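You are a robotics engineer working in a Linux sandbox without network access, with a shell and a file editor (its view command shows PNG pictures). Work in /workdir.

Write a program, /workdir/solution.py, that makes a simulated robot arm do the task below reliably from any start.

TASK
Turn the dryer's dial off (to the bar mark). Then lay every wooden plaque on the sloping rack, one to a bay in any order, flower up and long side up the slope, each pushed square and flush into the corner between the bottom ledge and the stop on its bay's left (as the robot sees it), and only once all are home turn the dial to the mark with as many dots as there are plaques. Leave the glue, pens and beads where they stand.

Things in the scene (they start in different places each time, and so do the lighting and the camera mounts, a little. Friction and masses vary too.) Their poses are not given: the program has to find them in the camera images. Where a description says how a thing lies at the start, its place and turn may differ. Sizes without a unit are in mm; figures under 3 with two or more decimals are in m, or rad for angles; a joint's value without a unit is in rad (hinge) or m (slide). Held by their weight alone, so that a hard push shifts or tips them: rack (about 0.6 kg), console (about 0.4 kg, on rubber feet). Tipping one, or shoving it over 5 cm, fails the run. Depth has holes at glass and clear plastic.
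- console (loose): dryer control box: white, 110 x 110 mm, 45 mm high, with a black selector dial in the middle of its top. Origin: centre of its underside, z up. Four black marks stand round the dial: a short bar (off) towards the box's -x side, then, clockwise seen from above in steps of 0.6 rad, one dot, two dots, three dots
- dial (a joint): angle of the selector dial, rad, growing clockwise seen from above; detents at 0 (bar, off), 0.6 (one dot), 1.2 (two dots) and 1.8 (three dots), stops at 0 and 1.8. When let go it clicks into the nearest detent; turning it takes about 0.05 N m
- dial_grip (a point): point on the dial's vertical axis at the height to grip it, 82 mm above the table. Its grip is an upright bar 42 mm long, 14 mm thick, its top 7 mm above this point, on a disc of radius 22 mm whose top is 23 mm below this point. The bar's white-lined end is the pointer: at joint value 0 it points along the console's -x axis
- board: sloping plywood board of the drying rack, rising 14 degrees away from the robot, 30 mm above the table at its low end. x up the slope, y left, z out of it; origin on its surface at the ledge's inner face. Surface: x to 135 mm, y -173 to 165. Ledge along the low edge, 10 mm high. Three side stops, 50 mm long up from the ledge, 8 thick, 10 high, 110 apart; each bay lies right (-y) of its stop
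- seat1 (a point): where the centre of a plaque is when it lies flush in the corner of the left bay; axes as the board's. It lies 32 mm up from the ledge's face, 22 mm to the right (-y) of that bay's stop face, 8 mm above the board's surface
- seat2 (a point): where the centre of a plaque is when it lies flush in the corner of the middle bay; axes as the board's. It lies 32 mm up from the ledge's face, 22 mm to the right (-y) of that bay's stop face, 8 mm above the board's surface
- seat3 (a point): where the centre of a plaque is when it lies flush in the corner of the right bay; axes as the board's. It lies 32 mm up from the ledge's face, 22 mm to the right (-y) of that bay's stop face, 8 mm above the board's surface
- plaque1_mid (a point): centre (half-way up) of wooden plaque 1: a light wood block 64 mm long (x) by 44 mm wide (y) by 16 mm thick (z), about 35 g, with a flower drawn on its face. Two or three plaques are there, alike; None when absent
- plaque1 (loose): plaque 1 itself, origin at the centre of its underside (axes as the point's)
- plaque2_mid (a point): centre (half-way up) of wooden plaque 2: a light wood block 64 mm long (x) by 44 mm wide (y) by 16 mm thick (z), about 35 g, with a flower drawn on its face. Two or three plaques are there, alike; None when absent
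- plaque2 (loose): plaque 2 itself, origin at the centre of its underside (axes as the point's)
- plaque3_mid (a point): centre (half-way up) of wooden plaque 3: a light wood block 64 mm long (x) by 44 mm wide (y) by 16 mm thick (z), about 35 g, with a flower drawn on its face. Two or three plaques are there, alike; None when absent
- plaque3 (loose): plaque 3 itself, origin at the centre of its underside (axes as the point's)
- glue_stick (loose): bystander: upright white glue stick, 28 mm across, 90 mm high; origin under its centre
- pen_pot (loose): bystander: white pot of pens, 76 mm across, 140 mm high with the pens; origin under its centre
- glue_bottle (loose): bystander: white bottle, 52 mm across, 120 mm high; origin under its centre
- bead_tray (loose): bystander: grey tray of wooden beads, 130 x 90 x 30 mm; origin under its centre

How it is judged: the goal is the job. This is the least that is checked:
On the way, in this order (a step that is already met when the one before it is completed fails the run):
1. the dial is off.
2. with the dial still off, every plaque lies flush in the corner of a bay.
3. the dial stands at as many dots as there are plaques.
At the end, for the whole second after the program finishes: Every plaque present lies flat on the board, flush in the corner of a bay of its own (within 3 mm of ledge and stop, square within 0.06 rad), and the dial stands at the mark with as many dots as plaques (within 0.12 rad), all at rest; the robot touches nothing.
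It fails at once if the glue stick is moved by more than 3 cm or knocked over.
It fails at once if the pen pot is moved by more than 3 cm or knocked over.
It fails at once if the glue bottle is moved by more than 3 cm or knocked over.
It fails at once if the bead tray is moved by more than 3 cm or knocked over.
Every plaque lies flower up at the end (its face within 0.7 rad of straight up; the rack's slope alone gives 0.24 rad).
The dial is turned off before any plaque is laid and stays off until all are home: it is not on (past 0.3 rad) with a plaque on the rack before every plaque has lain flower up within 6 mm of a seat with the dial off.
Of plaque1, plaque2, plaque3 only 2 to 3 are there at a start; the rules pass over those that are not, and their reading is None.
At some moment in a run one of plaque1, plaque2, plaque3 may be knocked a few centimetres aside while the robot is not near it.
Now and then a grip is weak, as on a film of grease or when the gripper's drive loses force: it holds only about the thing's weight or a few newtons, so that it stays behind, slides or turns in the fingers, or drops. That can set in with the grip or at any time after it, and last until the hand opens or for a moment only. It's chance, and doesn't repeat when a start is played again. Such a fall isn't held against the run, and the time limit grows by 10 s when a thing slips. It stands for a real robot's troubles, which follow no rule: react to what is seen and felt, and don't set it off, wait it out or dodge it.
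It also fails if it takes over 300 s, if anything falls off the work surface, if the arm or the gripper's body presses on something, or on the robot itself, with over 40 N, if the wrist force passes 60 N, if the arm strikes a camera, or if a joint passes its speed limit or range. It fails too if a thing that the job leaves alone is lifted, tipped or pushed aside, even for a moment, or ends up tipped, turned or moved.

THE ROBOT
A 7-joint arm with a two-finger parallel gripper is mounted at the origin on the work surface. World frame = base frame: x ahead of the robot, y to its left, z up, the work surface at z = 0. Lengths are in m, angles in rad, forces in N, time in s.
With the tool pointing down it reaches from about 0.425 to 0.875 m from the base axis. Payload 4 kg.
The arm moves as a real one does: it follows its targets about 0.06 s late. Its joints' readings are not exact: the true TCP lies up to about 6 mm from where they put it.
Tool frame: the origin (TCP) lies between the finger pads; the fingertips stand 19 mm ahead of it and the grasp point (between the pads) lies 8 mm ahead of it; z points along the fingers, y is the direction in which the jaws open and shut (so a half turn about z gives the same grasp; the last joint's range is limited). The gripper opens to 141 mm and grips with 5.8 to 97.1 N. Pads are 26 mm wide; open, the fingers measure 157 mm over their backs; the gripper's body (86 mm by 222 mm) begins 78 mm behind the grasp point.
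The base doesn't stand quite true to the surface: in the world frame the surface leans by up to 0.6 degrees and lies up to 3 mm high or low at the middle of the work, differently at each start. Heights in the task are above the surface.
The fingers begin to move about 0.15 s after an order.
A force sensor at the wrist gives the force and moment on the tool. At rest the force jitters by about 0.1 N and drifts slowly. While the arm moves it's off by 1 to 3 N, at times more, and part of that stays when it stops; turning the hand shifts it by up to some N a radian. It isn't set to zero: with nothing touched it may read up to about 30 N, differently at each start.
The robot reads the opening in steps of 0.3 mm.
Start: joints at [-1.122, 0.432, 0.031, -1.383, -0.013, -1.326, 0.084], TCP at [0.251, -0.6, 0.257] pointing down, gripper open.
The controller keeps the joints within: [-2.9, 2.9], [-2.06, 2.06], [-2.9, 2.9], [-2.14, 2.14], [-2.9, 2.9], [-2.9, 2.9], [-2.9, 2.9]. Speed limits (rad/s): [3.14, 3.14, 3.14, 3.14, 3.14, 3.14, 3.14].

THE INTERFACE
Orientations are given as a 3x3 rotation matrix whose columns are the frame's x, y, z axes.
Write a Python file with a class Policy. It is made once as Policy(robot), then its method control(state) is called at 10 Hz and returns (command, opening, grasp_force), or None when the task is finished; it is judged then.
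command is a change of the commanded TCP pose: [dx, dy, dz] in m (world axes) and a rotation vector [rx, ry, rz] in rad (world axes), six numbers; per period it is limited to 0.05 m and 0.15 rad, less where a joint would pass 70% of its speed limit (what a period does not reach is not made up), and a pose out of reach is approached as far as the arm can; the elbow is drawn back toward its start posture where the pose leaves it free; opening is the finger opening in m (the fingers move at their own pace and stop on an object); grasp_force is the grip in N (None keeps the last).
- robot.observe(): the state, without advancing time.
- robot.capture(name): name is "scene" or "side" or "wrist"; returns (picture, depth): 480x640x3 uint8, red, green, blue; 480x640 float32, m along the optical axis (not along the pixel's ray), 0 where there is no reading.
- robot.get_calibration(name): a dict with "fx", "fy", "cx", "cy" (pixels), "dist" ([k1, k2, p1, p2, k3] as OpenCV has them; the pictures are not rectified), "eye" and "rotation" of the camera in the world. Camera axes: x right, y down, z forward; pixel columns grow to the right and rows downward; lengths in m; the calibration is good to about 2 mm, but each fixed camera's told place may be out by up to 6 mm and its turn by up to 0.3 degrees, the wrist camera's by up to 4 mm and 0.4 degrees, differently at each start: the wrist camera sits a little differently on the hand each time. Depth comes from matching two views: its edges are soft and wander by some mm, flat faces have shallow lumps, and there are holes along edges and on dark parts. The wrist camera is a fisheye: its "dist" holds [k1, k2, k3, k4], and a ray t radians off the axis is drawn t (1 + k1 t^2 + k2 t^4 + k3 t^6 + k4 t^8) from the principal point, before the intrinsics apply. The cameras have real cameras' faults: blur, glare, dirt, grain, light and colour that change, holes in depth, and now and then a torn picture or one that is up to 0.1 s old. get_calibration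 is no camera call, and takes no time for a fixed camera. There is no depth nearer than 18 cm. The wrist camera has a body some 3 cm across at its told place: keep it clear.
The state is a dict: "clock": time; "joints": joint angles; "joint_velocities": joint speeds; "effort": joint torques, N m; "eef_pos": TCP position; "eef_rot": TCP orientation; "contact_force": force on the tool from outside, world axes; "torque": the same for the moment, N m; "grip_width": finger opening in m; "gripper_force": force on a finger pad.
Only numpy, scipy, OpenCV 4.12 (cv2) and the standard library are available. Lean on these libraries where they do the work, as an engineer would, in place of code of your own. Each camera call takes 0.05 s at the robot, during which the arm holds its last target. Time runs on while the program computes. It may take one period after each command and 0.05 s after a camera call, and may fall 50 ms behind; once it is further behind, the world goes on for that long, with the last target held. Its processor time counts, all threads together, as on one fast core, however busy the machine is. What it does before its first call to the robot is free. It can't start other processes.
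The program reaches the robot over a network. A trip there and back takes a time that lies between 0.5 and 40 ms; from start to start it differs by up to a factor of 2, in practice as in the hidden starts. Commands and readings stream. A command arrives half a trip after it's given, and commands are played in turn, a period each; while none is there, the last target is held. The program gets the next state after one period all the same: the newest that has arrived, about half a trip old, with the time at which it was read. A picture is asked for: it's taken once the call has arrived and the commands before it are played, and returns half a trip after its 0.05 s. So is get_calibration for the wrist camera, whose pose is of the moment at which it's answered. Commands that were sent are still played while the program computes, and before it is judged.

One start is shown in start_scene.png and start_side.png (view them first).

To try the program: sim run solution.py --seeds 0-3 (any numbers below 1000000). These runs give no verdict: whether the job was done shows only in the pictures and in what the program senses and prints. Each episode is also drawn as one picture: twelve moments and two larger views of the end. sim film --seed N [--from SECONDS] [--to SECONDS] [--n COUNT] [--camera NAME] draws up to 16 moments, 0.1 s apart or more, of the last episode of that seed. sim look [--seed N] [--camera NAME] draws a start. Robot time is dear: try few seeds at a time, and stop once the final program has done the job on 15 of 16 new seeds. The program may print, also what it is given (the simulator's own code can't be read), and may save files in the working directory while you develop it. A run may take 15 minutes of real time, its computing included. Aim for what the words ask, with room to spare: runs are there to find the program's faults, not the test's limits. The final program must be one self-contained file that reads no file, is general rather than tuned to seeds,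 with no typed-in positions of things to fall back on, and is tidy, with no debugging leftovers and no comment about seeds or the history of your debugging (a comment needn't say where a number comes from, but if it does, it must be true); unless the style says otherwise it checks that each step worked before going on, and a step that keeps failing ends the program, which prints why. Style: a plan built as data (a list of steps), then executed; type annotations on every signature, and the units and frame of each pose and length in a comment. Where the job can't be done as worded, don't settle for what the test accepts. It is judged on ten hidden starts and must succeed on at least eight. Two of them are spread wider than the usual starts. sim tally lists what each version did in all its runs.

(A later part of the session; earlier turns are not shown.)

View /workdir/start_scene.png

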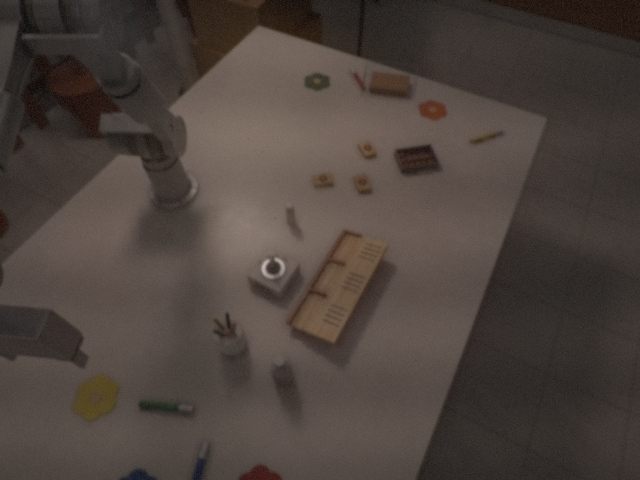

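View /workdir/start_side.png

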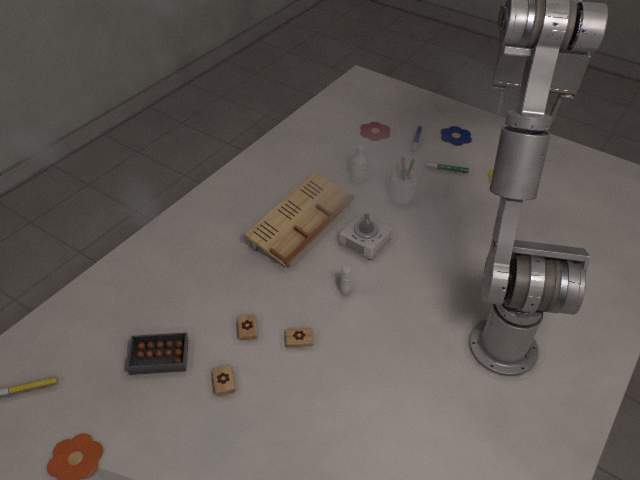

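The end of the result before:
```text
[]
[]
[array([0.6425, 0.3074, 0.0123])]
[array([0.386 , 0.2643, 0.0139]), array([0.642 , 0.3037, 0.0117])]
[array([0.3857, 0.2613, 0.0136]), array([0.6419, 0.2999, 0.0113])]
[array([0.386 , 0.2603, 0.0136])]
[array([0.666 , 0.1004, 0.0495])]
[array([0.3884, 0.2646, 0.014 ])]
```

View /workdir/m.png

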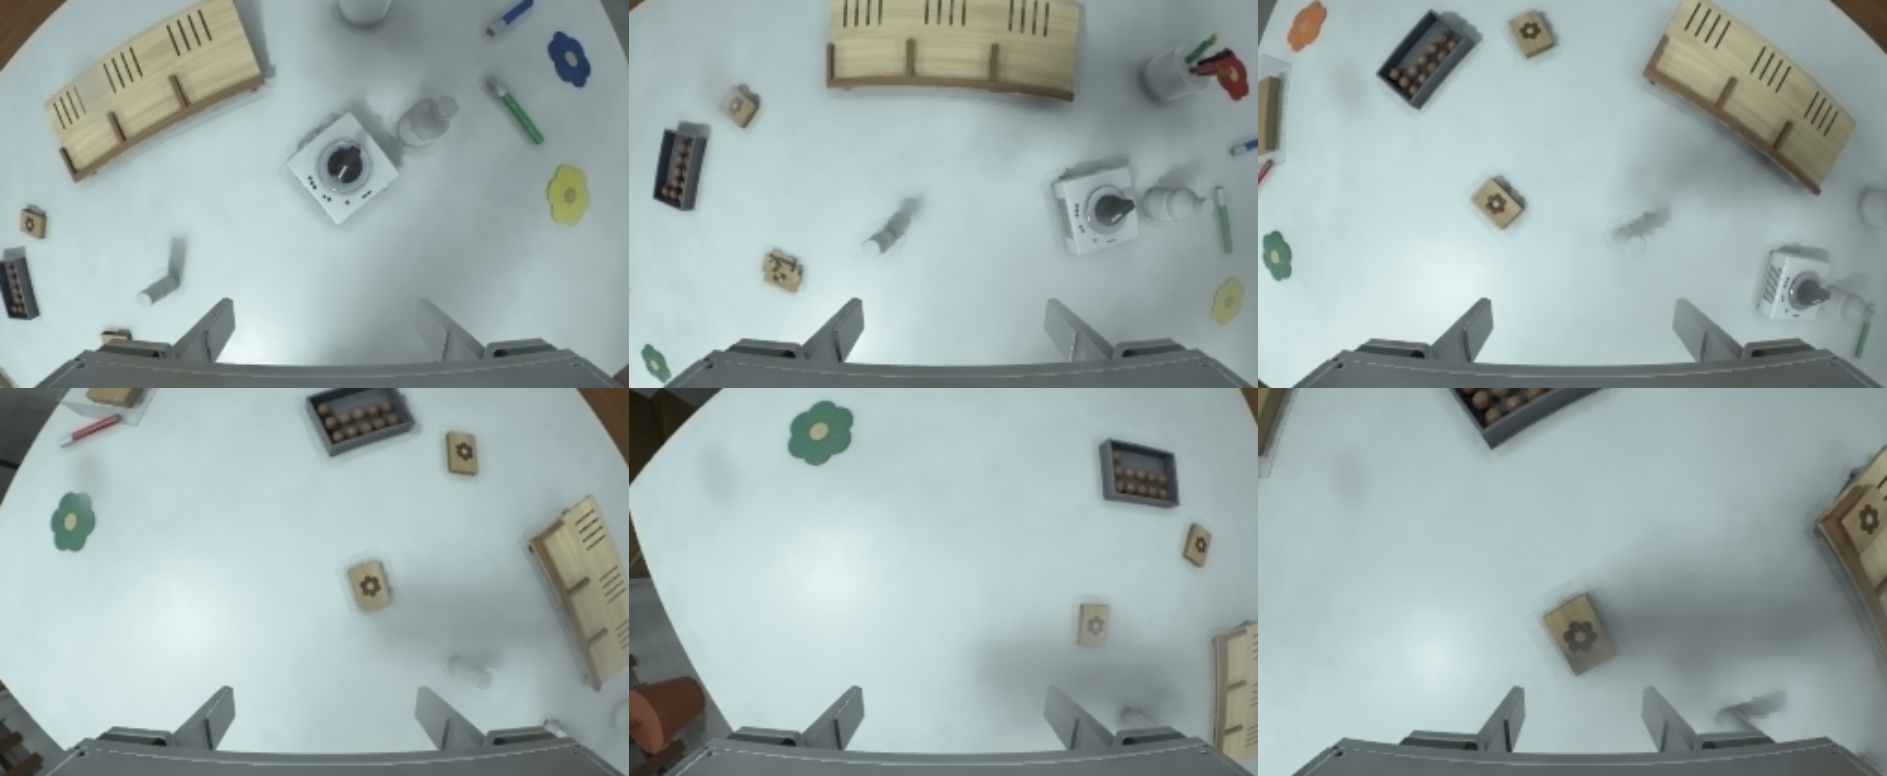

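```bash
cd /workdir; rm -f d/r_9[12][0-4]*.pkl; md5sum solution.py; sim run solution.py --seeds 200-207 | tee v2.txt
```

```text
81e4cd27e01ad42c1828a6b0b6b6c616  solution.py
seed 200: ran (173.62 s, 5.52 s of it while the program computed)
  peaks (forces smoothed over 0.04 s; joint_speed as a share of its limit): {'wrist_N': 25.71, 'joint_speed': 0.4}
  printed:
      13.9 s  3 plaques found
      26.1 s  dial at mark 1 (0.58 rad)
      35.0 s  dial at mark 0 (0.04 rad)
      55.2 s  bay 1: 7.2 mm off the ledge, 18.2 mm off the stop, 0.011 rad off square
      71.7 s  bay 1: -0.4 mm off the ledge, 0.3 mm off the stop, 0.009 rad off square
      89.4 s  bay 2: 6.1 mm off the ledge, 17.9 mm off the stop, -0.017 rad off square
     110.2 s  bay 2: -0.3 mm off the ledge, 0.2 mm off the stop, 0.026 rad off square
     132.0 s  bay 3: 9.0 mm off the ledge, 17.3 mm off the stop, 0.010 rad off square
     151.8 s  bay 3: -0.1 mm off the ledge, 0.8 mm off the stop, -0.000 rad off square
     156.4 s  dial at mark 0 (-0.02 rad)
     168.3 s  dial at mark 3 (1.78 rad)
     171.8 s  job done
seed 201: ran (171.97 s, 5.68 s of it while the program computed)
  peaks (forces smoothed over 0.04 s; joint_speed as a share of its limit): {'wrist_N': 23.22, 'joint_speed': 0.4}
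  printed:
      12.3 s  3 plaques found
      24.3 s  dial at mark 3 (1.82 rad)
      34.4 s  dial at mark 0 (-0.02 rad)
      55.4 s  bay 1: 9.8 mm off the ledge, 17.6 mm off the stop, -0.054 rad off square
      73.8 s  bay 1: -0.4 mm off the ledge, -0.1 mm off the stop, 0.011 rad off square
      90.1 s  bay 2: 8.6 mm off the ledge, 17.7 mm off the stop, -0.018 rad off square
     109.2 s  bay 2: -0.3 mm off the ledge, 0.3 mm off the stop, 0.015 rad off square
     128.8 s  bay 3: 5.7 mm off the ledge, 17.3 mm off the stop, -0.005 rad off square
     149.8 s  bay 3: -0.4 mm off the ledge, 0.2 mm off the stop, 0.013 rad off square
     154.6 s  dial at mark 0 (0.00 rad)
     165.5 s  dial at mark 3 (1.80 rad)
     170.2 s  job done
seed 202: ran (174.82 s, 6.16 s of it while the program computed)
  peaks (forces smoothed over 0.04 s; joint_speed as a share of its limit): {'wrist_N': 23.78, 'joint_speed': 0.4}
  printed:
      12.8 s  3 plaques found
      25.4 s  dial at mark 1 (0.62 rad)
      34.5 s  dial at mark 0 (0.00 rad)
      53.7 s  bay 1: 9.7 mm off the ledge, 17.6 mm off the stop, 0.011 rad off square
      71.7 s  bay 1: -0.2 mm off the ledge, 0.1 mm off the stop, 0.013 rad off square
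      89.7 s  bay 2: 9.1 mm off the ledge, 17.0 mm off the stop, -0.004 rad off square
     107.6 s  bay 2: 0.2 mm off the ledge, -0.0 mm off the stop, 0.007 rad off square
     130.5 s  bay 3: 7.3 mm off the ledge, 17.5 mm off the stop, 0.005 rad off square
     152.9 s  bay 3: -0.2 mm off the ledge, -0.1 mm off the stop, 0.007 rad off square
     157.7 s  dial at mark 0 (0.02 rad)
     168.5 s  dial at mark 3 (1.80 rad)
     173.0 s  job done
seed 203: ran (131.37 s, 4.82 s of it while the program computed)
  peaks (forces smoothed over 0.04 s; joint_speed as a share of its limit): {'wrist_N': 23.7, 'joint_speed': 0.39}
  printed:
      13.0 s  2 plaques found
      25.0 s  dial at mark 2 (1.22 rad)
      35.3 s  dial at mark 0 (0.00 rad)
      55.1 s  bay 1: 10.0 mm off the ledge, 18.2 mm off the stop, 0.002 rad off square
      73.2 s  bay 1: 0.2 mm off the ledge, 0.6 mm off the stop, -0.004 rad off square
      94.6 s  bay 2: 6.5 mm off the ledge, 16.8 mm off the stop, 0.009 rad off square
     112.3 s  bay 2: 0.1 mm off the ledge, 0.4 mm off the stop, 0.009 rad off square
     117.0 s  dial at mark 0 (-0.02 rad)
     126.3 s  dial at mark 2 (1.18 rad)
     129.6 s  job done
seed 204: ran (131.98 s, 4.83 s of it while the program computed)
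  peaks (forces smoothed over 0.04 s; joint_speed as a share of its limit): {'wrist_N': 23.27, 'joint_speed': 0.39}
  printed:
      12.4 s  2 plaques found
      24.6 s  dial at mark 3 (1.78 rad)
      34.8 s  dial at mark 0 (0.00 rad)
      58.1 s  bay 1: 16.9 mm off the ledge, 10.4 mm off the stop, 0.008 rad off square
      76.1 s  bay 1: 0.1 mm off the ledge, -0.2 mm off the stop, 0.000 rad off square
      93.9 s  bay 2: 8.4 mm off the ledge, 16.3 mm off the stop, 0.018 rad off square
     111.0 s  bay 2: 0.2 mm off the ledge, 0.7 mm off the stop, 0.012 rad off square
     117.0 s  dial at mark 0 (0.02 rad)
     126.7 s  dial at mark 2 (1.16 rad)
     130.2 s  job done
seed 205: ran (181.26 s, 5.67 s of it while the program computed)
  peaks (forces smoothed over 0.04 s; joint_speed as a share of its limit): {'wrist_N': 23.47, 'joint_speed': 0.39}
  printed:
      14.0 s  3 plaques found
      27.4 s  dial at mark 2 (1.20 rad)
      36.9 s  dial at mark 0 (0.00 rad)
      57.4 s  bay 1: 10.2 mm off the ledge, 17.0 mm off the stop, 0.002 rad off square
      77.3 s  bay 1: -0.3 mm off the ledge, -0.9 mm off the stop, -0.001 rad off square
      98.3 s  bay 2: 8.3 mm off the ledge, 17.8 mm off the stop, -0.010 rad off square
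     117.7 s  bay 2: -0.4 mm off the ledge, -0.1 mm off the stop, 0.005 rad off square
     140.2 s  bay 3: 10.9 mm off the ledge, 18.5 mm off the stop, -0.006 rad off square
     160.4 s  bay 3: -0.5 mm off the ledge, 0.6 mm off the stop, 0.000 rad off square
     165.3 s  dial at mark 0 (0.00 rad)
     175.6 s  dial at mark 3 (1.76 rad)
     179.5 s  job done
seed 206: ran (143.22 s, 4.89 s of it while the program computed)
  peaks (forces smoothed over 0.04 s; joint_speed as a share of its limit): {'wrist_N': 25.72, 'joint_speed': 0.42}
  printed:
      13.8 s  2 plaques found
      25.5 s  dial at mark 2 (1.24 rad)
      35.9 s  dial at mark 0 (-0.02 rad)
      63.2 s  bay 1: 16.7 mm off the ledge, 6.1 mm off the stop, -0.005 rad off square
      81.4 s  bay 1: -0.1 mm off the ledge, -0.9 mm off the stop, 0.029 rad off square
     101.5 s  bay 2: 8.9 mm off the ledge, 19.5 mm off the stop, -0.000 rad off square
     121.8 s  bay 2: -0.2 mm off the ledge, 0.1 mm off the stop, 0.024 rad off square
     127.3 s  dial at mark 0 (0.00 rad)
     137.3 s  dial at mark 2 (1.16 rad)
     141.5 s  job done
seed 207: ran (171.38 s, 5.67 s of it while the program computed)
  peaks (forces smoothed over 0.04 s; joint_speed as a share of its limit): {'wrist_N': 25.94, 'joint_speed': 0.4}
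  printed:
      13.6 s  3 plaques found
      25.7 s  dial at mark 2 (1.22 rad)
      35.7 s  dial at mark 0 (0.00 rad)
      54.0 s  bay 1: 9.1 mm off the ledge, 16.8 mm off the stop, 0.001 rad off square
      73.2 s  bay 1: -0.2 mm off the ledge, -0.2 mm off the stop, 0.018 rad off square
      94.5 s  bay 2: 6.3 mm off the ledge, 16.2 mm off the stop, -0.004 rad off square
     112.4 s  bay 2: -0.2 mm off the ledge, -0.0 mm off the stop, 0.008 rad off square
     132.3 s  bay 3: 2.9 mm off the ledge, 18.9 mm off the stop, -0.003 rad off square
     151.2 s  bay 3: -0.0 mm off the ledge, 0.6 mm off the stop, -0.002 rad off square
     155.6 s  dial at mark 0 (0.00 rad)
     166.4 s  dial at mark 3 (1.80 rad)
     169.6 s  job done
seed 200 drawn, picture: /workdir/pics/film_27_200.png
seed 201 drawn, picture: /workdir/pics/film_27_201.png
seed 202 drawn, picture: /workdir/pics/film_27_202.png
seed 203 drawn, picture: /workdir/pics/film_27_203.png
seed 204 drawn, picture: /workdir/pics/film_27_204.png
seed 205 drawn, picture: /workdir/pics/film_27_205.png
seed 206 drawn, picture: /workdir/pics/film_27_206.png
seed 207 drawn, picture: /workdir/pics/film_27_207.png
8 run
```

```bash
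cd /workdir; cat > mont.py <<'E'
import cv2,numpy as np,sys
o=[]
for f in sys.argv[1:]:
    im=cv2.imread(f); o.append(np.hstack([cv2.resize(im[0:225,0:300],(400,300)),cv2.resize(im[0:675][450:675,900:1200],(400,300))])); 
    o[-1]=np.vstack([o[-1][:,:800],cv2.resize(im[675:1125],(800,300))])
cv2.imwrite('m.png',np.vstack([np.hstack(o[i:i+2]) for i in range(0,len(o),2)]))
E
python3 mont.py pics/film_27_20[0-3].png; cp m.png m2.png; python3 mont.py pics/film_27_20[4-7].png
```

View /workdir/m2.png

View /workdir/m.png

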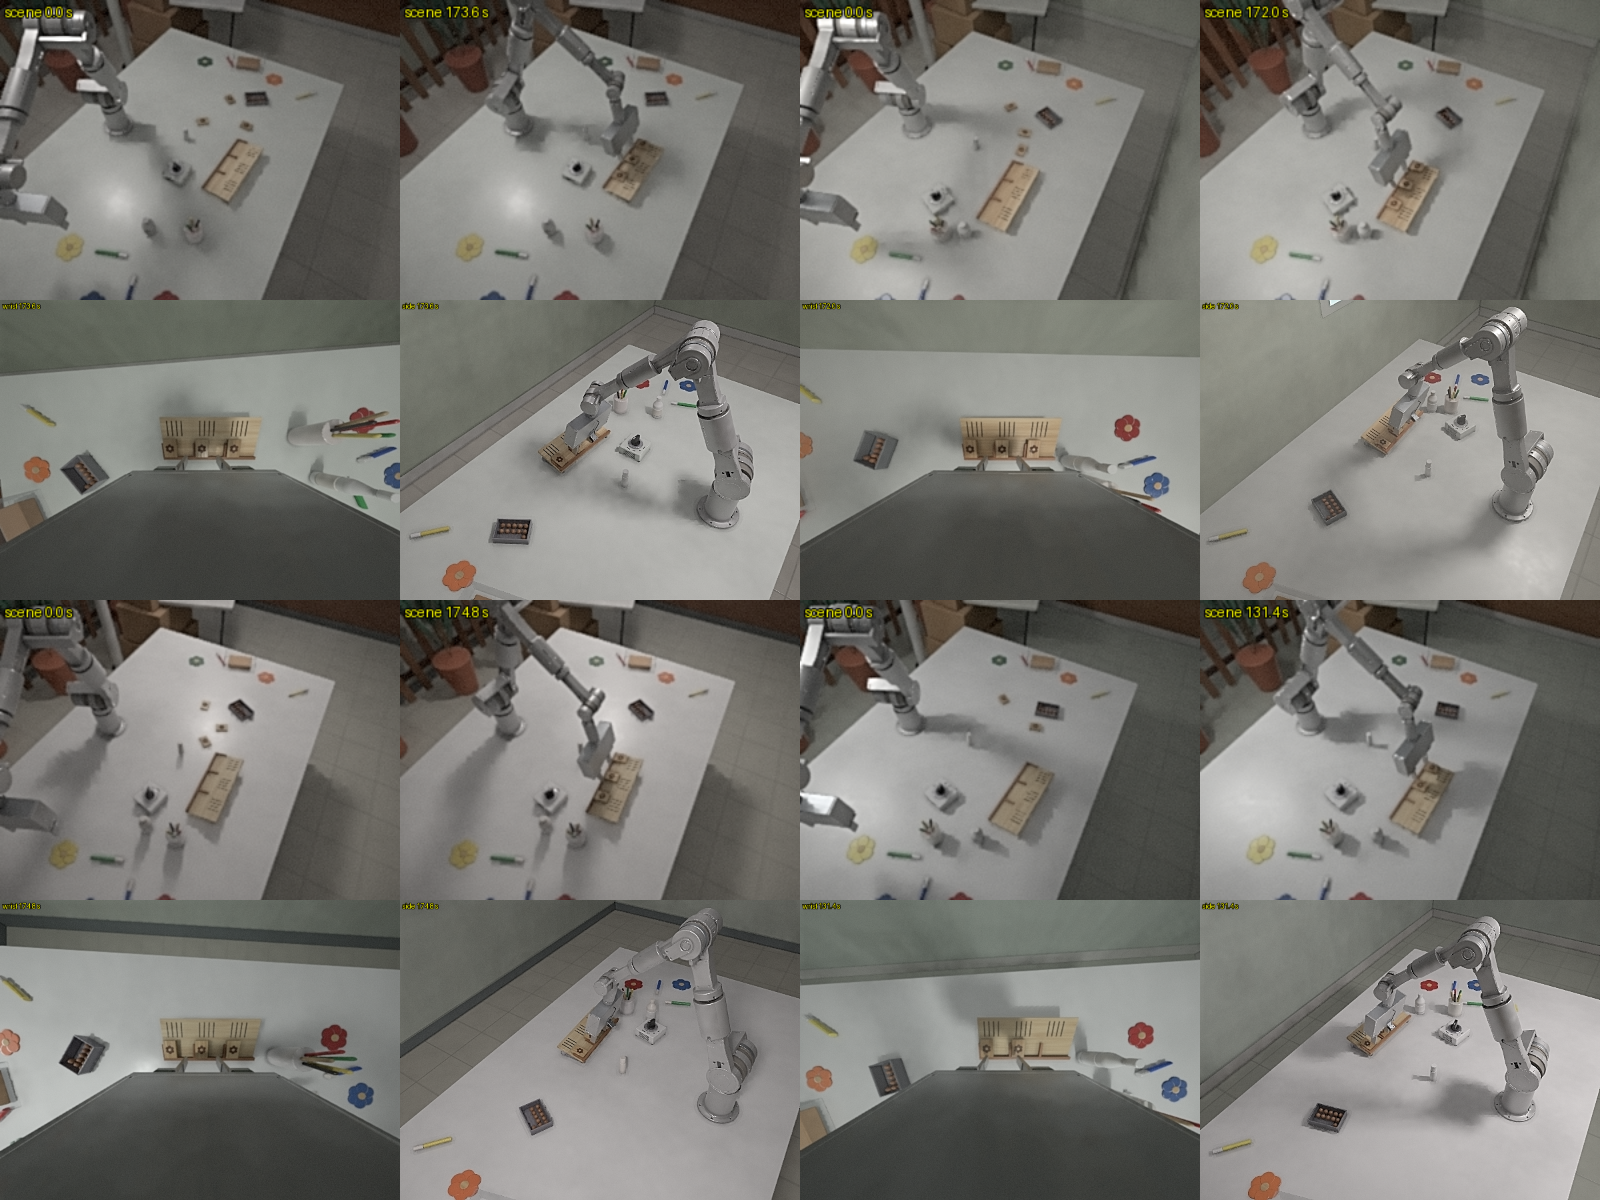

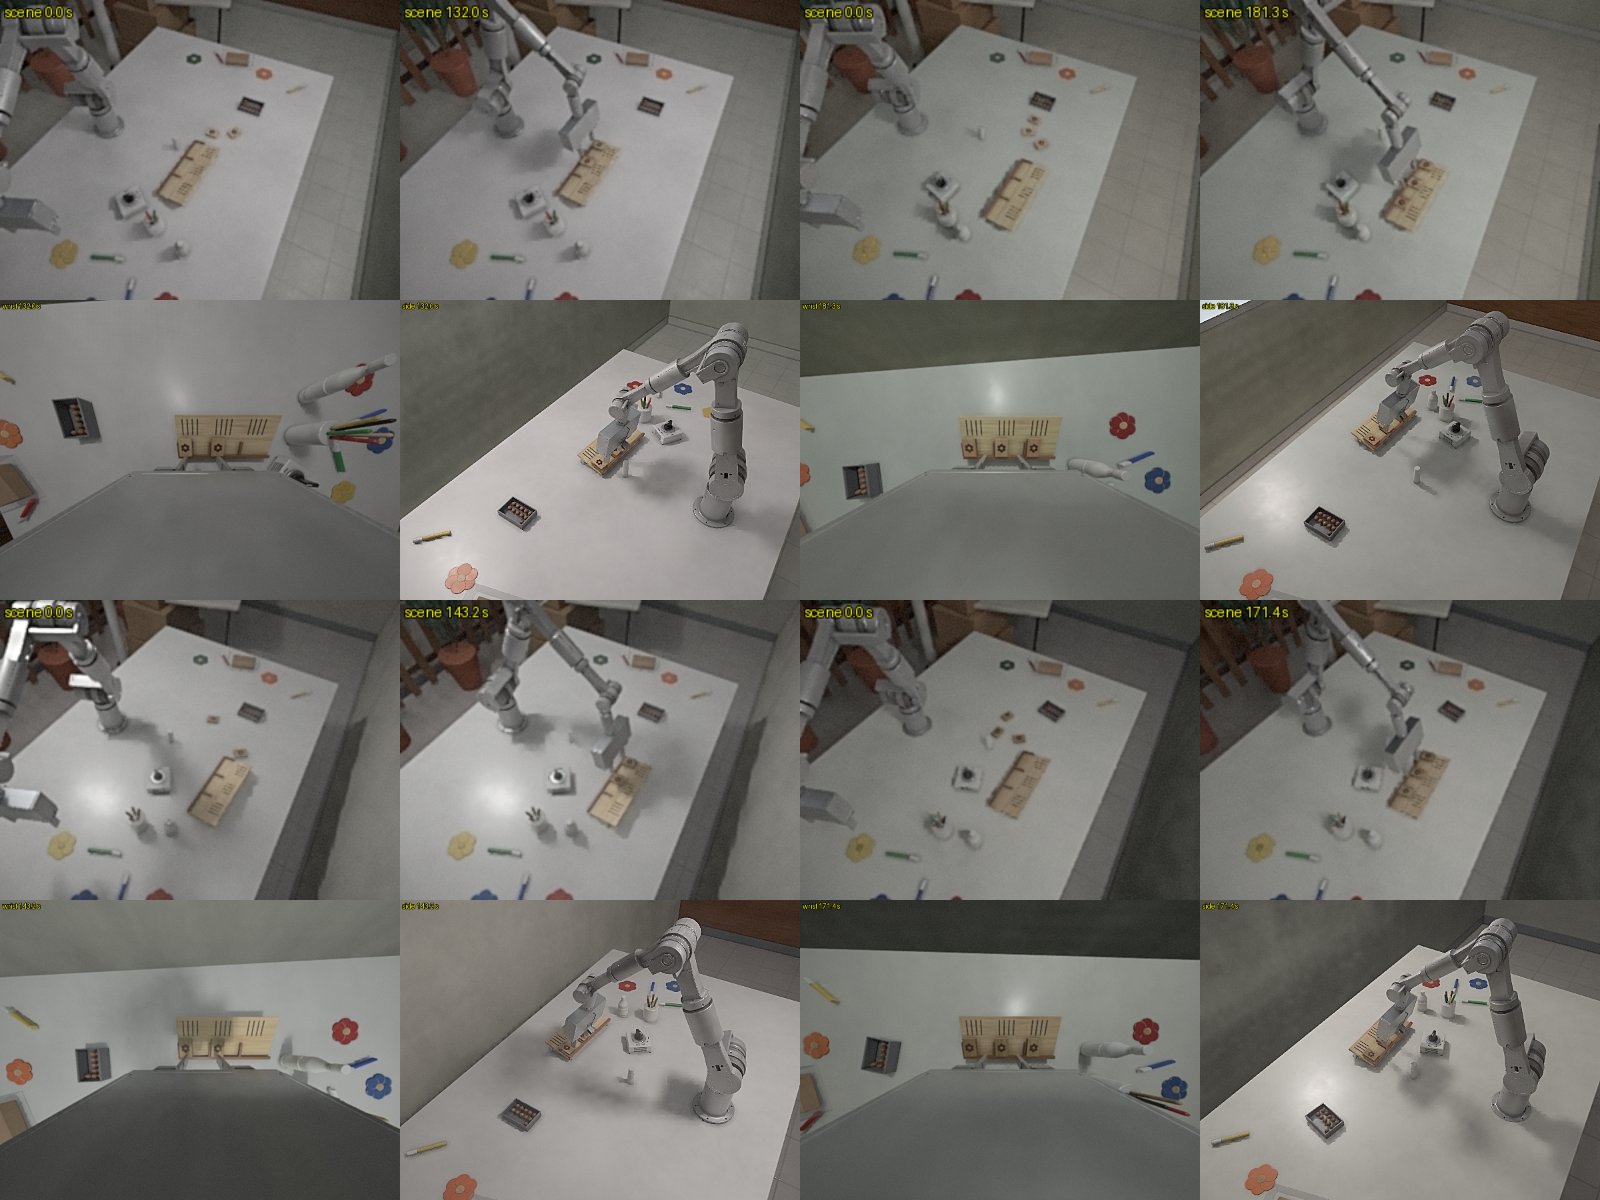

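```bash
cd /workdir; sim run solution.py --seeds 208-215 | tee v3.txt; python3 mont.py pics/film_*_20[89].png pics/film_*_21[01].png; cp m.png m2.png; python3 mont.py pics/film_*_21[2-5].png
```

View /workdir/m2.png

View /workdir/m.png

```text
seed 208: ran (185.49 s, 5.78 s of it while the program computed)
  peaks (forces smoothed over 0.04 s; joint_speed as a share of its limit): {'wrist_N': 25.38, 'joint_speed': 0.42}
  printed:
      12.3 s  3 plaques found
      24.4 s  dial at mark 1 (0.64 rad)
      34.2 s  dial at mark 0 (0.02 rad)
      55.0 s  bay 1: 9.4 mm off the ledge, 17.3 mm off the stop, -0.013 rad off square
      75.1 s  bay 1: -0.0 mm off the ledge, 0.8 mm off the stop, 0.023 rad off square
      97.2 s  bay 2: 14.8 mm off the ledge, 8.6 mm off the stop, -0.010 rad off square
     116.3 s  bay 2: 0.1 mm off the ledge, -0.1 mm off the stop, 0.017 rad off square
     140.6 s  bay 3: 7.4 mm off the ledge, 17.4 mm off the stop, -0.001 rad off square
     164.0 s  bay 3: -0.1 mm off the ledge, -0.2 mm off the stop, 0.000 rad off square
     168.9 s  dial at mark 0 (-0.02 rad)
     180.5 s  dial at mark 3 (1.78 rad)
     183.7 s  job done
seed 209: ran (179.63 s, 5.76 s of it while the program computed)
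  peaks (forces smoothed over 0.04 s; joint_speed as a share of its limit): {'wrist_N': 23.31, 'joint_speed': 0.41}
  printed:
      13.1 s  3 plaques found
      25.0 s  dial at mark 1 (0.58 rad)
      34.3 s  dial at mark 0 (0.02 rad)
      57.5 s  bay 1: 8.7 mm off the ledge, 18.0 mm off the stop, -0.002 rad off square
      79.6 s  bay 1: -0.2 mm off the ledge, 0.7 mm off the stop, -0.004 rad off square
      99.6 s  bay 2: 7.0 mm off the ledge, 16.0 mm off the stop, 0.015 rad off square
     119.2 s  bay 2: 0.1 mm off the ledge, 0.5 mm off the stop, 0.004 rad off square
     138.5 s  bay 3: 7.4 mm off the ledge, 16.6 mm off the stop, 0.014 rad off square
     157.7 s  bay 3: -0.0 mm off the ledge, -0.0 mm off the stop, -0.004 rad off square
     162.3 s  dial at mark 0 (0.00 rad)
     174.7 s  dial at mark 3 (1.78 rad)
     177.8 s  job done
seed 210: ran (209.27 s, 6.64 s of it while the program computed)
  peaks (forces smoothed over 0.04 s; joint_speed as a share of its limit): {'wrist_N': 21.65, 'joint_speed': 0.4}
  printed:
      19.5 s  3 plaques found
      33.9 s  dial at mark 3 (1.80 rad)
      44.6 s  dial at mark 0 (0.04 rad)
      74.2 s  bay 1: 15.5 mm off the ledge, 4.5 mm off the stop, 0.022 rad off square
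      93.8 s  bay 1: -0.1 mm off the ledge, -0.1 mm off the stop, 0.009 rad off square
     113.3 s  bay 2: 15.5 mm off the ledge, 5.7 mm off the stop, 0.002 rad off square
     132.1 s  bay 2: -0.1 mm off the ledge, 0.0 mm off the stop, 0.001 rad off square
     169.6 s  bay 3: 7.9 mm off the ledge, 16.5 mm off the stop, 0.001 rad off square
     186.7 s  bay 3: -0.1 mm off the ledge, 0.3 mm off the stop, -0.002 rad off square
     192.7 s  dial at mark 0 (0.02 rad)
     203.1 s  dial at mark 3 (1.78 rad)
     207.5 s  job done
seed 211: ran (127.07 s, 5.0 s of it while the program computed)
  peaks (forces smoothed over 0.04 s; joint_speed as a share of its limit): {'wrist_N': 25.92, 'joint_speed': 0.4}
  printed:
      12.4 s  2 plaques found
      24.4 s  dial at mark 1 (0.58 rad)
      33.6 s  dial at mark 0 (0.02 rad)
      54.1 s  bay 1: 10.4 mm off the ledge, 16.7 mm off the stop, 0.011 rad off square
      74.0 s  bay 1: -0.2 mm off the ledge, -0.1 mm off the stop, 0.011 rad off square
      88.6 s  bay 2: 7.5 mm off the ledge, 18.0 mm off the stop, 0.006 rad off square
     107.7 s  bay 2: -0.2 mm off the ledge, 0.0 mm off the stop, -0.003 rad off square
     112.6 s  dial at mark 0 (-0.02 rad)
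     122.1 s  dial at mark 2 (1.20 rad)
     125.3 s  job done
seed 212: ran (133.93 s, 4.54 s of it while the program computed)
  peaks (forces smoothed over 0.04 s; joint_speed as a share of its limit): {'wrist_N': 22.84, 'joint_speed': 0.4}
  printed:
      13.6 s  2 plaques found
      25.3 s  dial at mark 1 (0.58 rad)
      34.8 s  dial at mark 0 (0.04 rad)
      58.0 s  bay 1: 8.6 mm off the ledge, 17.2 mm off the stop, 0.006 rad off square
      76.5 s  bay 1: 0.2 mm off the ledge, 1.2 mm off the stop, 0.005 rad off square
      96.4 s  bay 2: 9.2 mm off the ledge, 15.9 mm off the stop, 0.002 rad off square
     114.4 s  bay 2: 0.2 mm off the ledge, 0.7 mm off the stop, 0.005 rad off square
     119.9 s  dial at mark 0 (0.02 rad)
     129.4 s  dial at mark 2 (1.14 rad)
     132.2 s  job done
seed 213: ran (169.34 s, 6.07 s of it while the program computed)
  peaks (forces smoothed over 0.04 s; joint_speed as a share of its limit): {'wrist_N': 25.6, 'joint_speed': 0.41}
  printed:
      12.1 s  3 plaques found
      24.1 s  dial at mark 1 (0.62 rad)
      33.2 s  dial at mark 0 (0.02 rad)
      52.5 s  bay 1: 10.8 mm off the ledge, 17.1 mm off the stop, 0.008 rad off square
      73.6 s  bay 1: -0.3 mm off the ledge, -0.3 mm off the stop, -0.003 rad off square
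      91.2 s  bay 2: 7.2 mm off the ledge, 16.7 mm off the stop, 0.054 rad off square
     108.9 s  bay 2: -0.3 mm off the ledge, -0.1 mm off the stop, 0.004 rad off square
     128.4 s  bay 3: 6.0 mm off the ledge, 17.1 mm off the stop, 0.000 rad off square
     147.2 s  bay 3: -0.3 mm off the ledge, 0.3 mm off the stop, -0.003 rad off square
     152.0 s  dial at mark 0 (0.02 rad)
     163.9 s  dial at mark 3 (1.76 rad)
     167.5 s  job done
seed 214: ran (133.0 s, 4.99 s of it while the program computed)
  peaks (forces smoothed over 0.04 s; joint_speed as a share of its limit): {'wrist_N': 21.31, 'joint_speed': 0.41}
  printed:
      12.3 s  2 plaques found
      24.5 s  dial at mark 2 (1.20 rad)
      33.8 s  dial at mark 0 (0.02 rad)
      56.7 s  bay 1: 17.1 mm off the ledge, 8.7 mm off the stop, 0.009 rad off square
      74.4 s  bay 1: 0.3 mm off the ledge, 0.1 mm off the stop, 0.004 rad off square
      94.3 s  bay 2: 8.4 mm off the ledge, 16.9 mm off the stop, -0.010 rad off square
     112.8 s  bay 2: -0.0 mm off the ledge, 0.3 mm off the stop, -0.004 rad off square
     117.1 s  dial at mark 0 (0.02 rad)
     126.9 s  dial at mark 2 (1.20 rad)
     131.3 s  job done
seed 215: ran (214.48 s, 7.15 s of it while the program computed)
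  peaks (forces smoothed over 0.04 s; joint_speed as a share of its limit): {'wrist_N': 22.64, 'joint_speed': 0.4}
  printed:
      11.0 s  3 plaques found
      23.3 s  dial at mark 3 (1.76 rad)
      33.6 s  dial at mark 0 (0.02 rad)
      57.1 s  bay 1: 9.6 mm off the ledge, 18.1 mm off the stop, 0.010 rad off square
      75.1 s  bay 1: -0.3 mm off the ledge, 0.5 mm off the stop, 0.005 rad off square
      97.0 s  bay 2: 8.8 mm off the ledge, 17.4 mm off the stop, -0.012 rad off square
     114.2 s  bay 2: 0.0 mm off the ledge, 0.3 mm off the stop, -0.001 rad off square
     127.9 s  bay 3: 9.9 mm off the ledge, 16.8 mm off the stop, -0.003 rad off square
     144.9 s  bay 3: -0.2 mm off the ledge, 0.2 mm off the stop, -0.000 rad off square
     146.7 s  'check all are home' failed: the plaque in bay 1 is not home
     170.0 s  bay 1: 9.3 mm off the ledge, 17.6 mm off the stop, -0.012 rad off square
     186.8 s  bay 1: -0.3 mm off the ledge, 0.3 mm off the stop, -0.005 rad off square
     189.2 s  bay 2: 0.1 mm off the ledge, 0.2 mm off the stop, -0.005 rad off square
     191.1 s  bay 3: 0.1 mm off the ledge, 0.2 mm off the stop, -0.004 rad off square
     195.8 s  dial at mark 0 (0.02 rad)
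     207.1 s  dial at mark 3 (1.76 rad)
     212.7 s  job done
seed 208 drawn, picture: /workdir/pics/film_35_208.png
seed 209 drawn, picture: /workdir/pics/film_35_209.png
seed 210 drawn, picture: /workdir/pics/film_35_210.png
seed 211 drawn, picture: /workdir/pics/film_35_211.png
seed 212 drawn, picture: /workdir/pics/film_35_212.png
seed 213 drawn, picture: /workdir/pics/film_35_213.png
seed 214 drawn, picture: /workdir/pics/film_35_214.png
seed 215 drawn, picture: /workdir/pics/film_35_215.png
8 run
```

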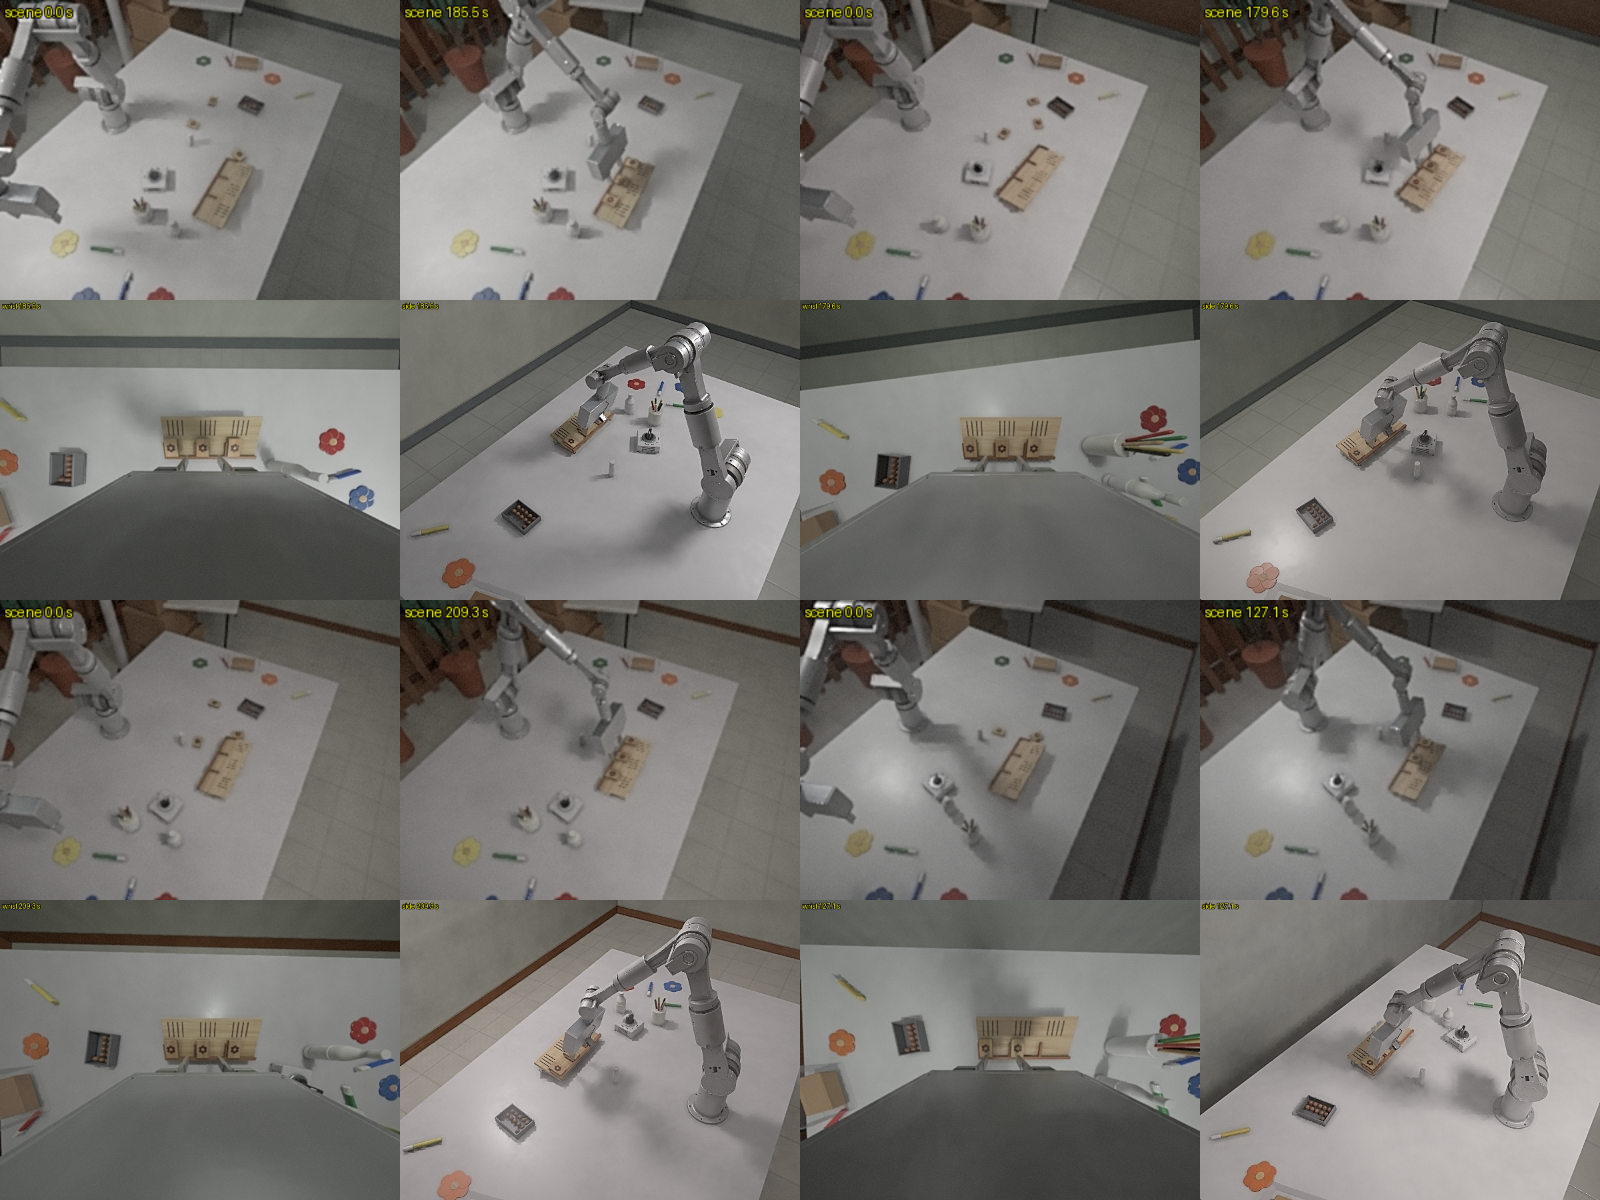

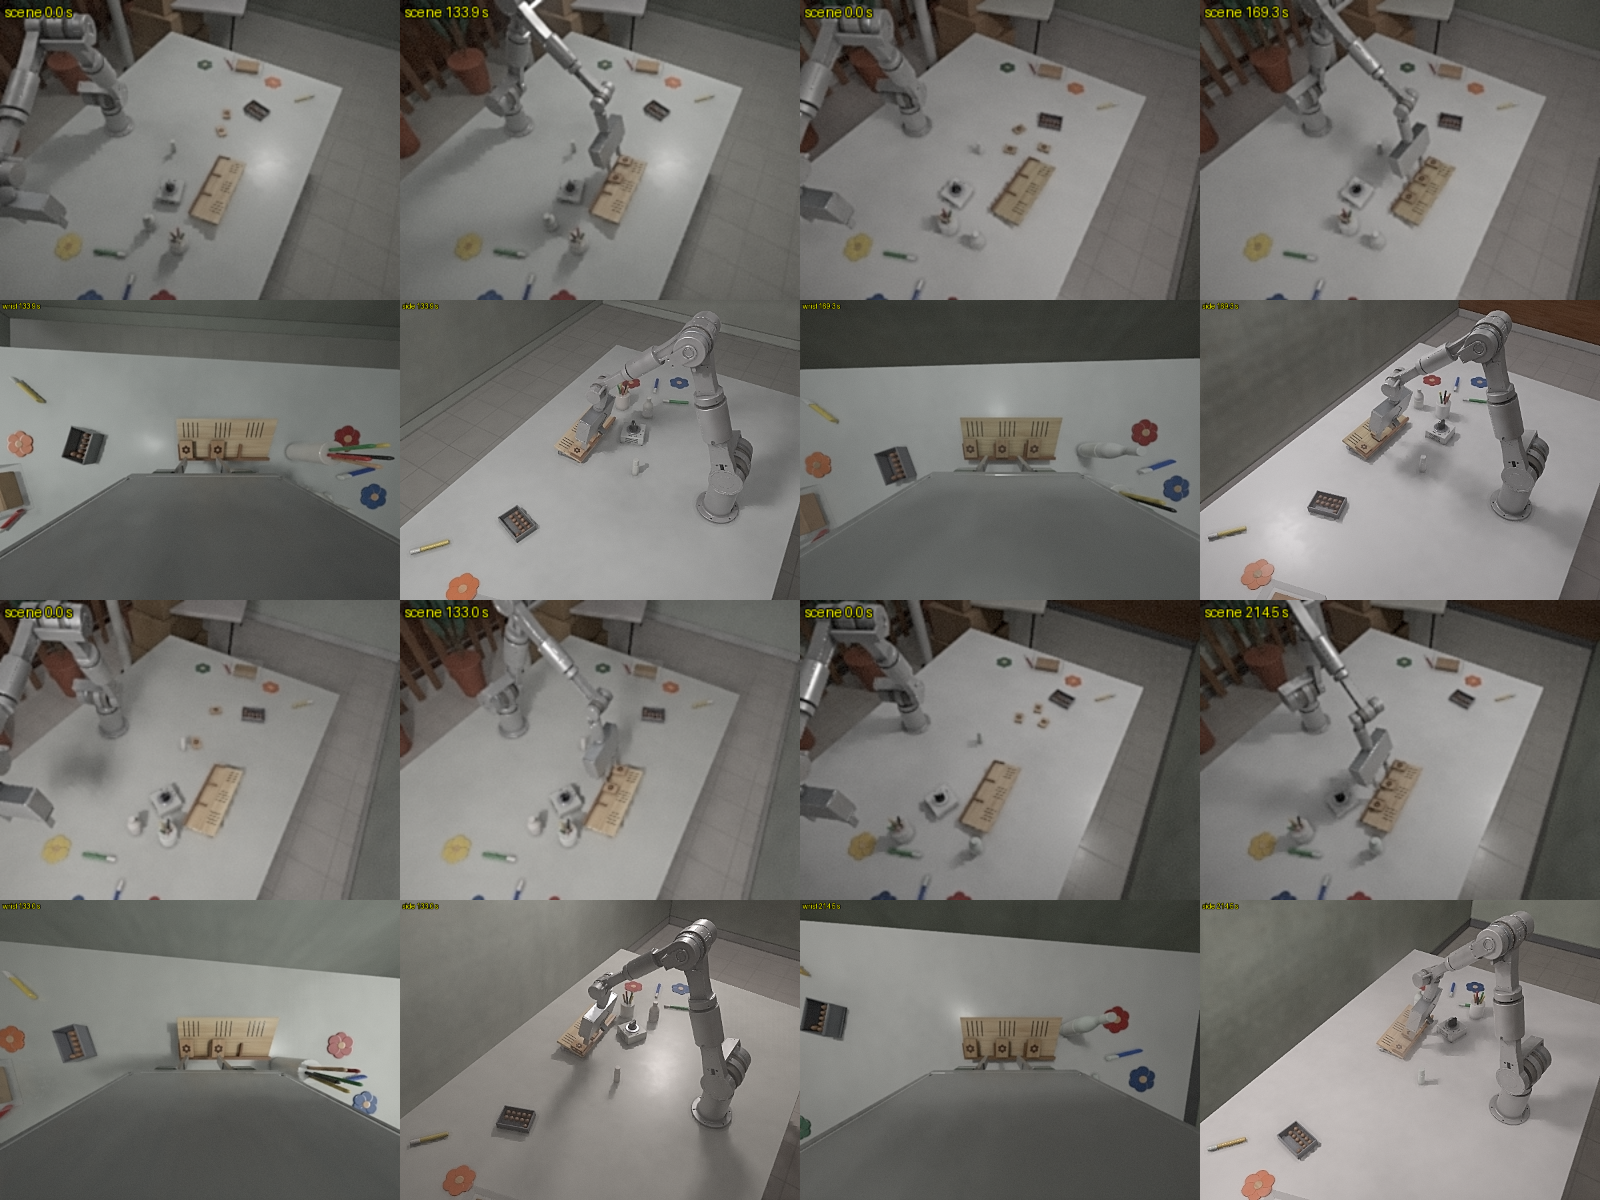

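```bash
cd /workdir; sim film --seed 210 --from 40 --to 165 --n 16 --camera side; sim film --seed 215 --from 76 --to 130 --n 12 --camera side; md5sum solution.py; sim tally
```

```text
picture: /workdir/pics/part_2_210.png
picture: /workdir/pics/part_3_215.png
81e4cd27e01ad42c1828a6b0b6b6c616  solution.py
version 1, probe1.py: 1 runs, on seeds 2; peak wrist force 2 N, highest fall 0 mm, largest shift of a thing to be left alone 0 mm
version 2, probe2.py: 1 runs, on seeds 2; peak wrist force 7 N, highest fall 0 mm, largest shift of a thing to be left alone 0 mm
version 3, dev.py: 1 runs, on seeds 2; peak wrist force 14 N, highest fall 0 mm, largest shift of a thing to be left alone 0 mm
version 4, dev.py: 4 runs, on seeds 12,16,19,28; peak wrist force 17 N, highest fall 0 mm, largest shift of a thing to be left alone 0 mm
version 5, dev.py: 4 runs, on seeds 12,21,28-29; peak wrist force 26 N, highest fall 0 mm, largest shift of a thing to be left alone 0 mm
version 6, dev.py: 3 runs, on seeds 13,17,23; peak wrist force 24 N, highest fall 28 mm, largest shift of a thing to be left alone 0 mm
version 7, solution.py: 4 runs, on seeds 100-103; peak wrist force 26 N, highest fall 0 mm, largest shift of a thing to be left alone 0 mm
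version 8, dev.py: 1 runs, on seeds 100; peak wrist force 25 N, highest fall 0 mm, largest shift of a thing to be left alone 0 mm
version 9, solution.py as it stands: 16 runs, on seeds 200-215; peak wrist force 26 N, highest fall 0 mm, largest shift of a thing to be left alone 0 mm
```

View /workdir/pics/part_2_210.png

View /workdir/pics/part_3_215.png

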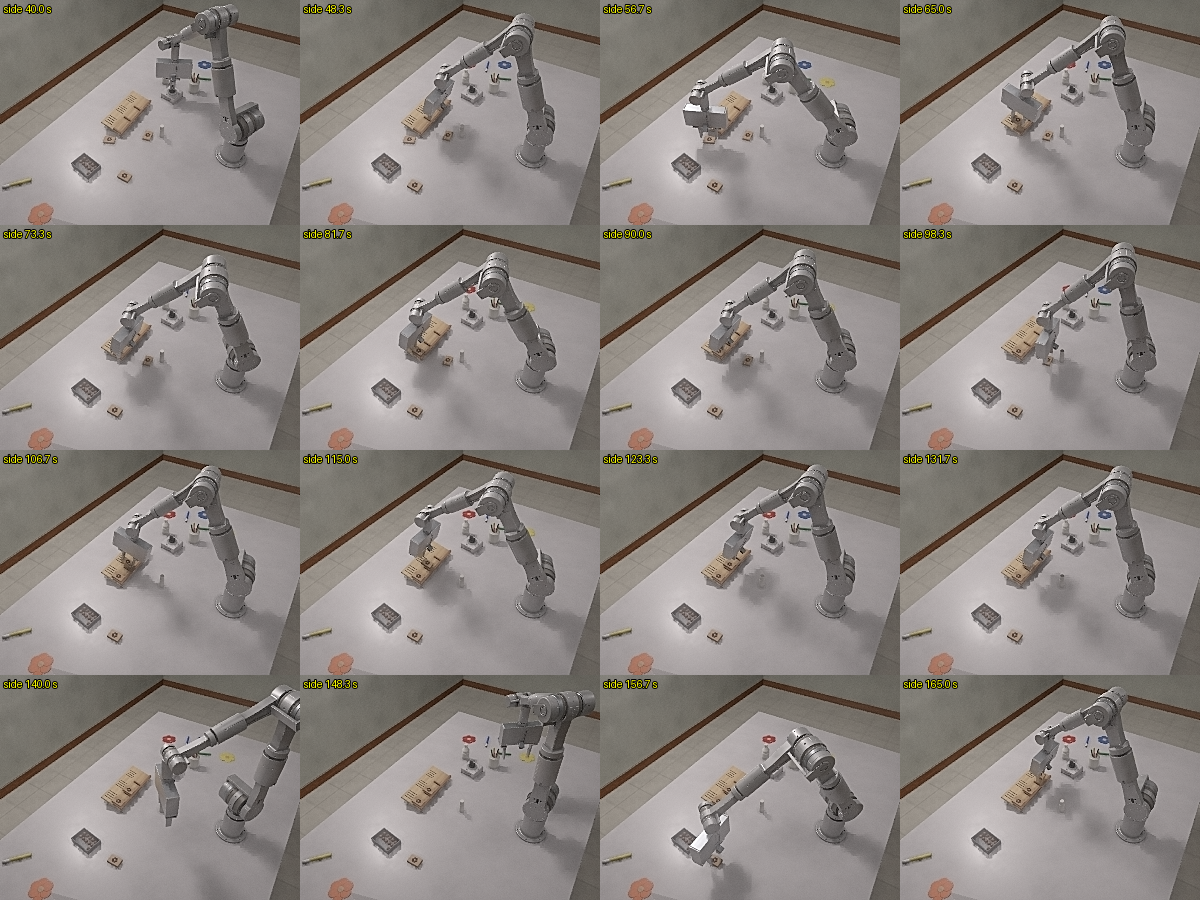

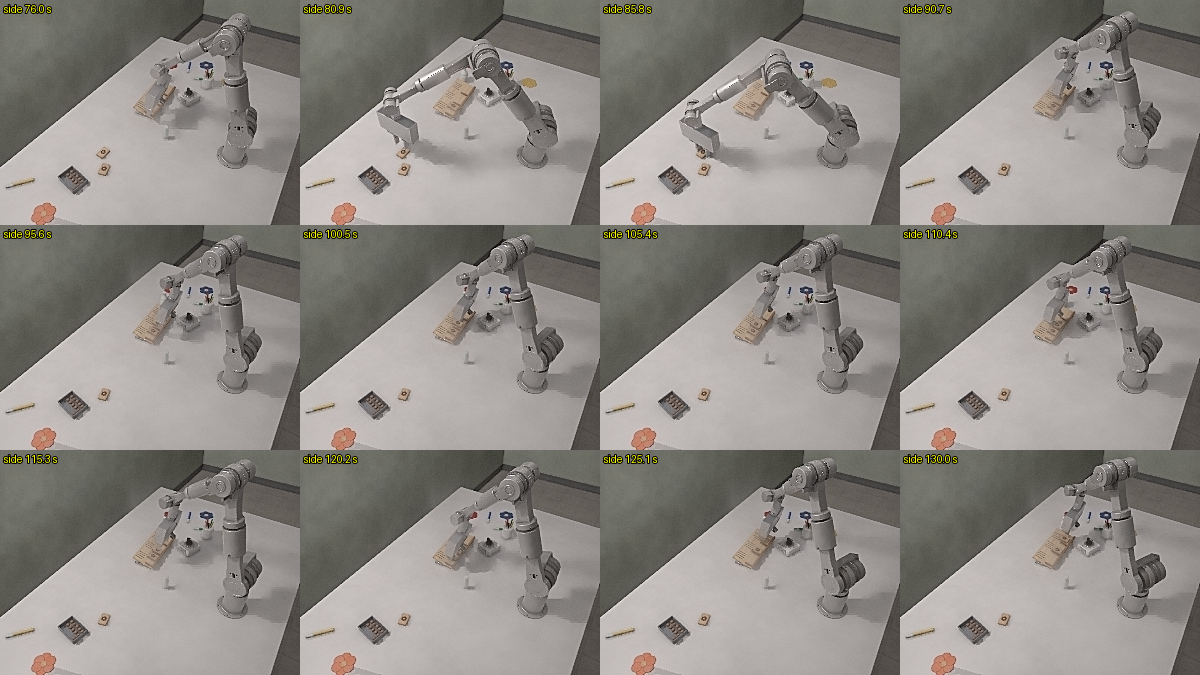

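```bash
cd /workdir; rm -rf d __pycache__ dev.py tail*.py inj.py probe?.py v?.py v_a.py t?.py ld.py lib0.py mont.py m.png m2.png log?.txt v?.txt; ls; md5sum solution.py; grep -n -i -E "seed|debug|open\(" solution.py
```

```text
pics
solution.py
start_scene.png
start_side.png
81e4cd27e01ad42c1828a6b0b6b6c616  solution.py
```

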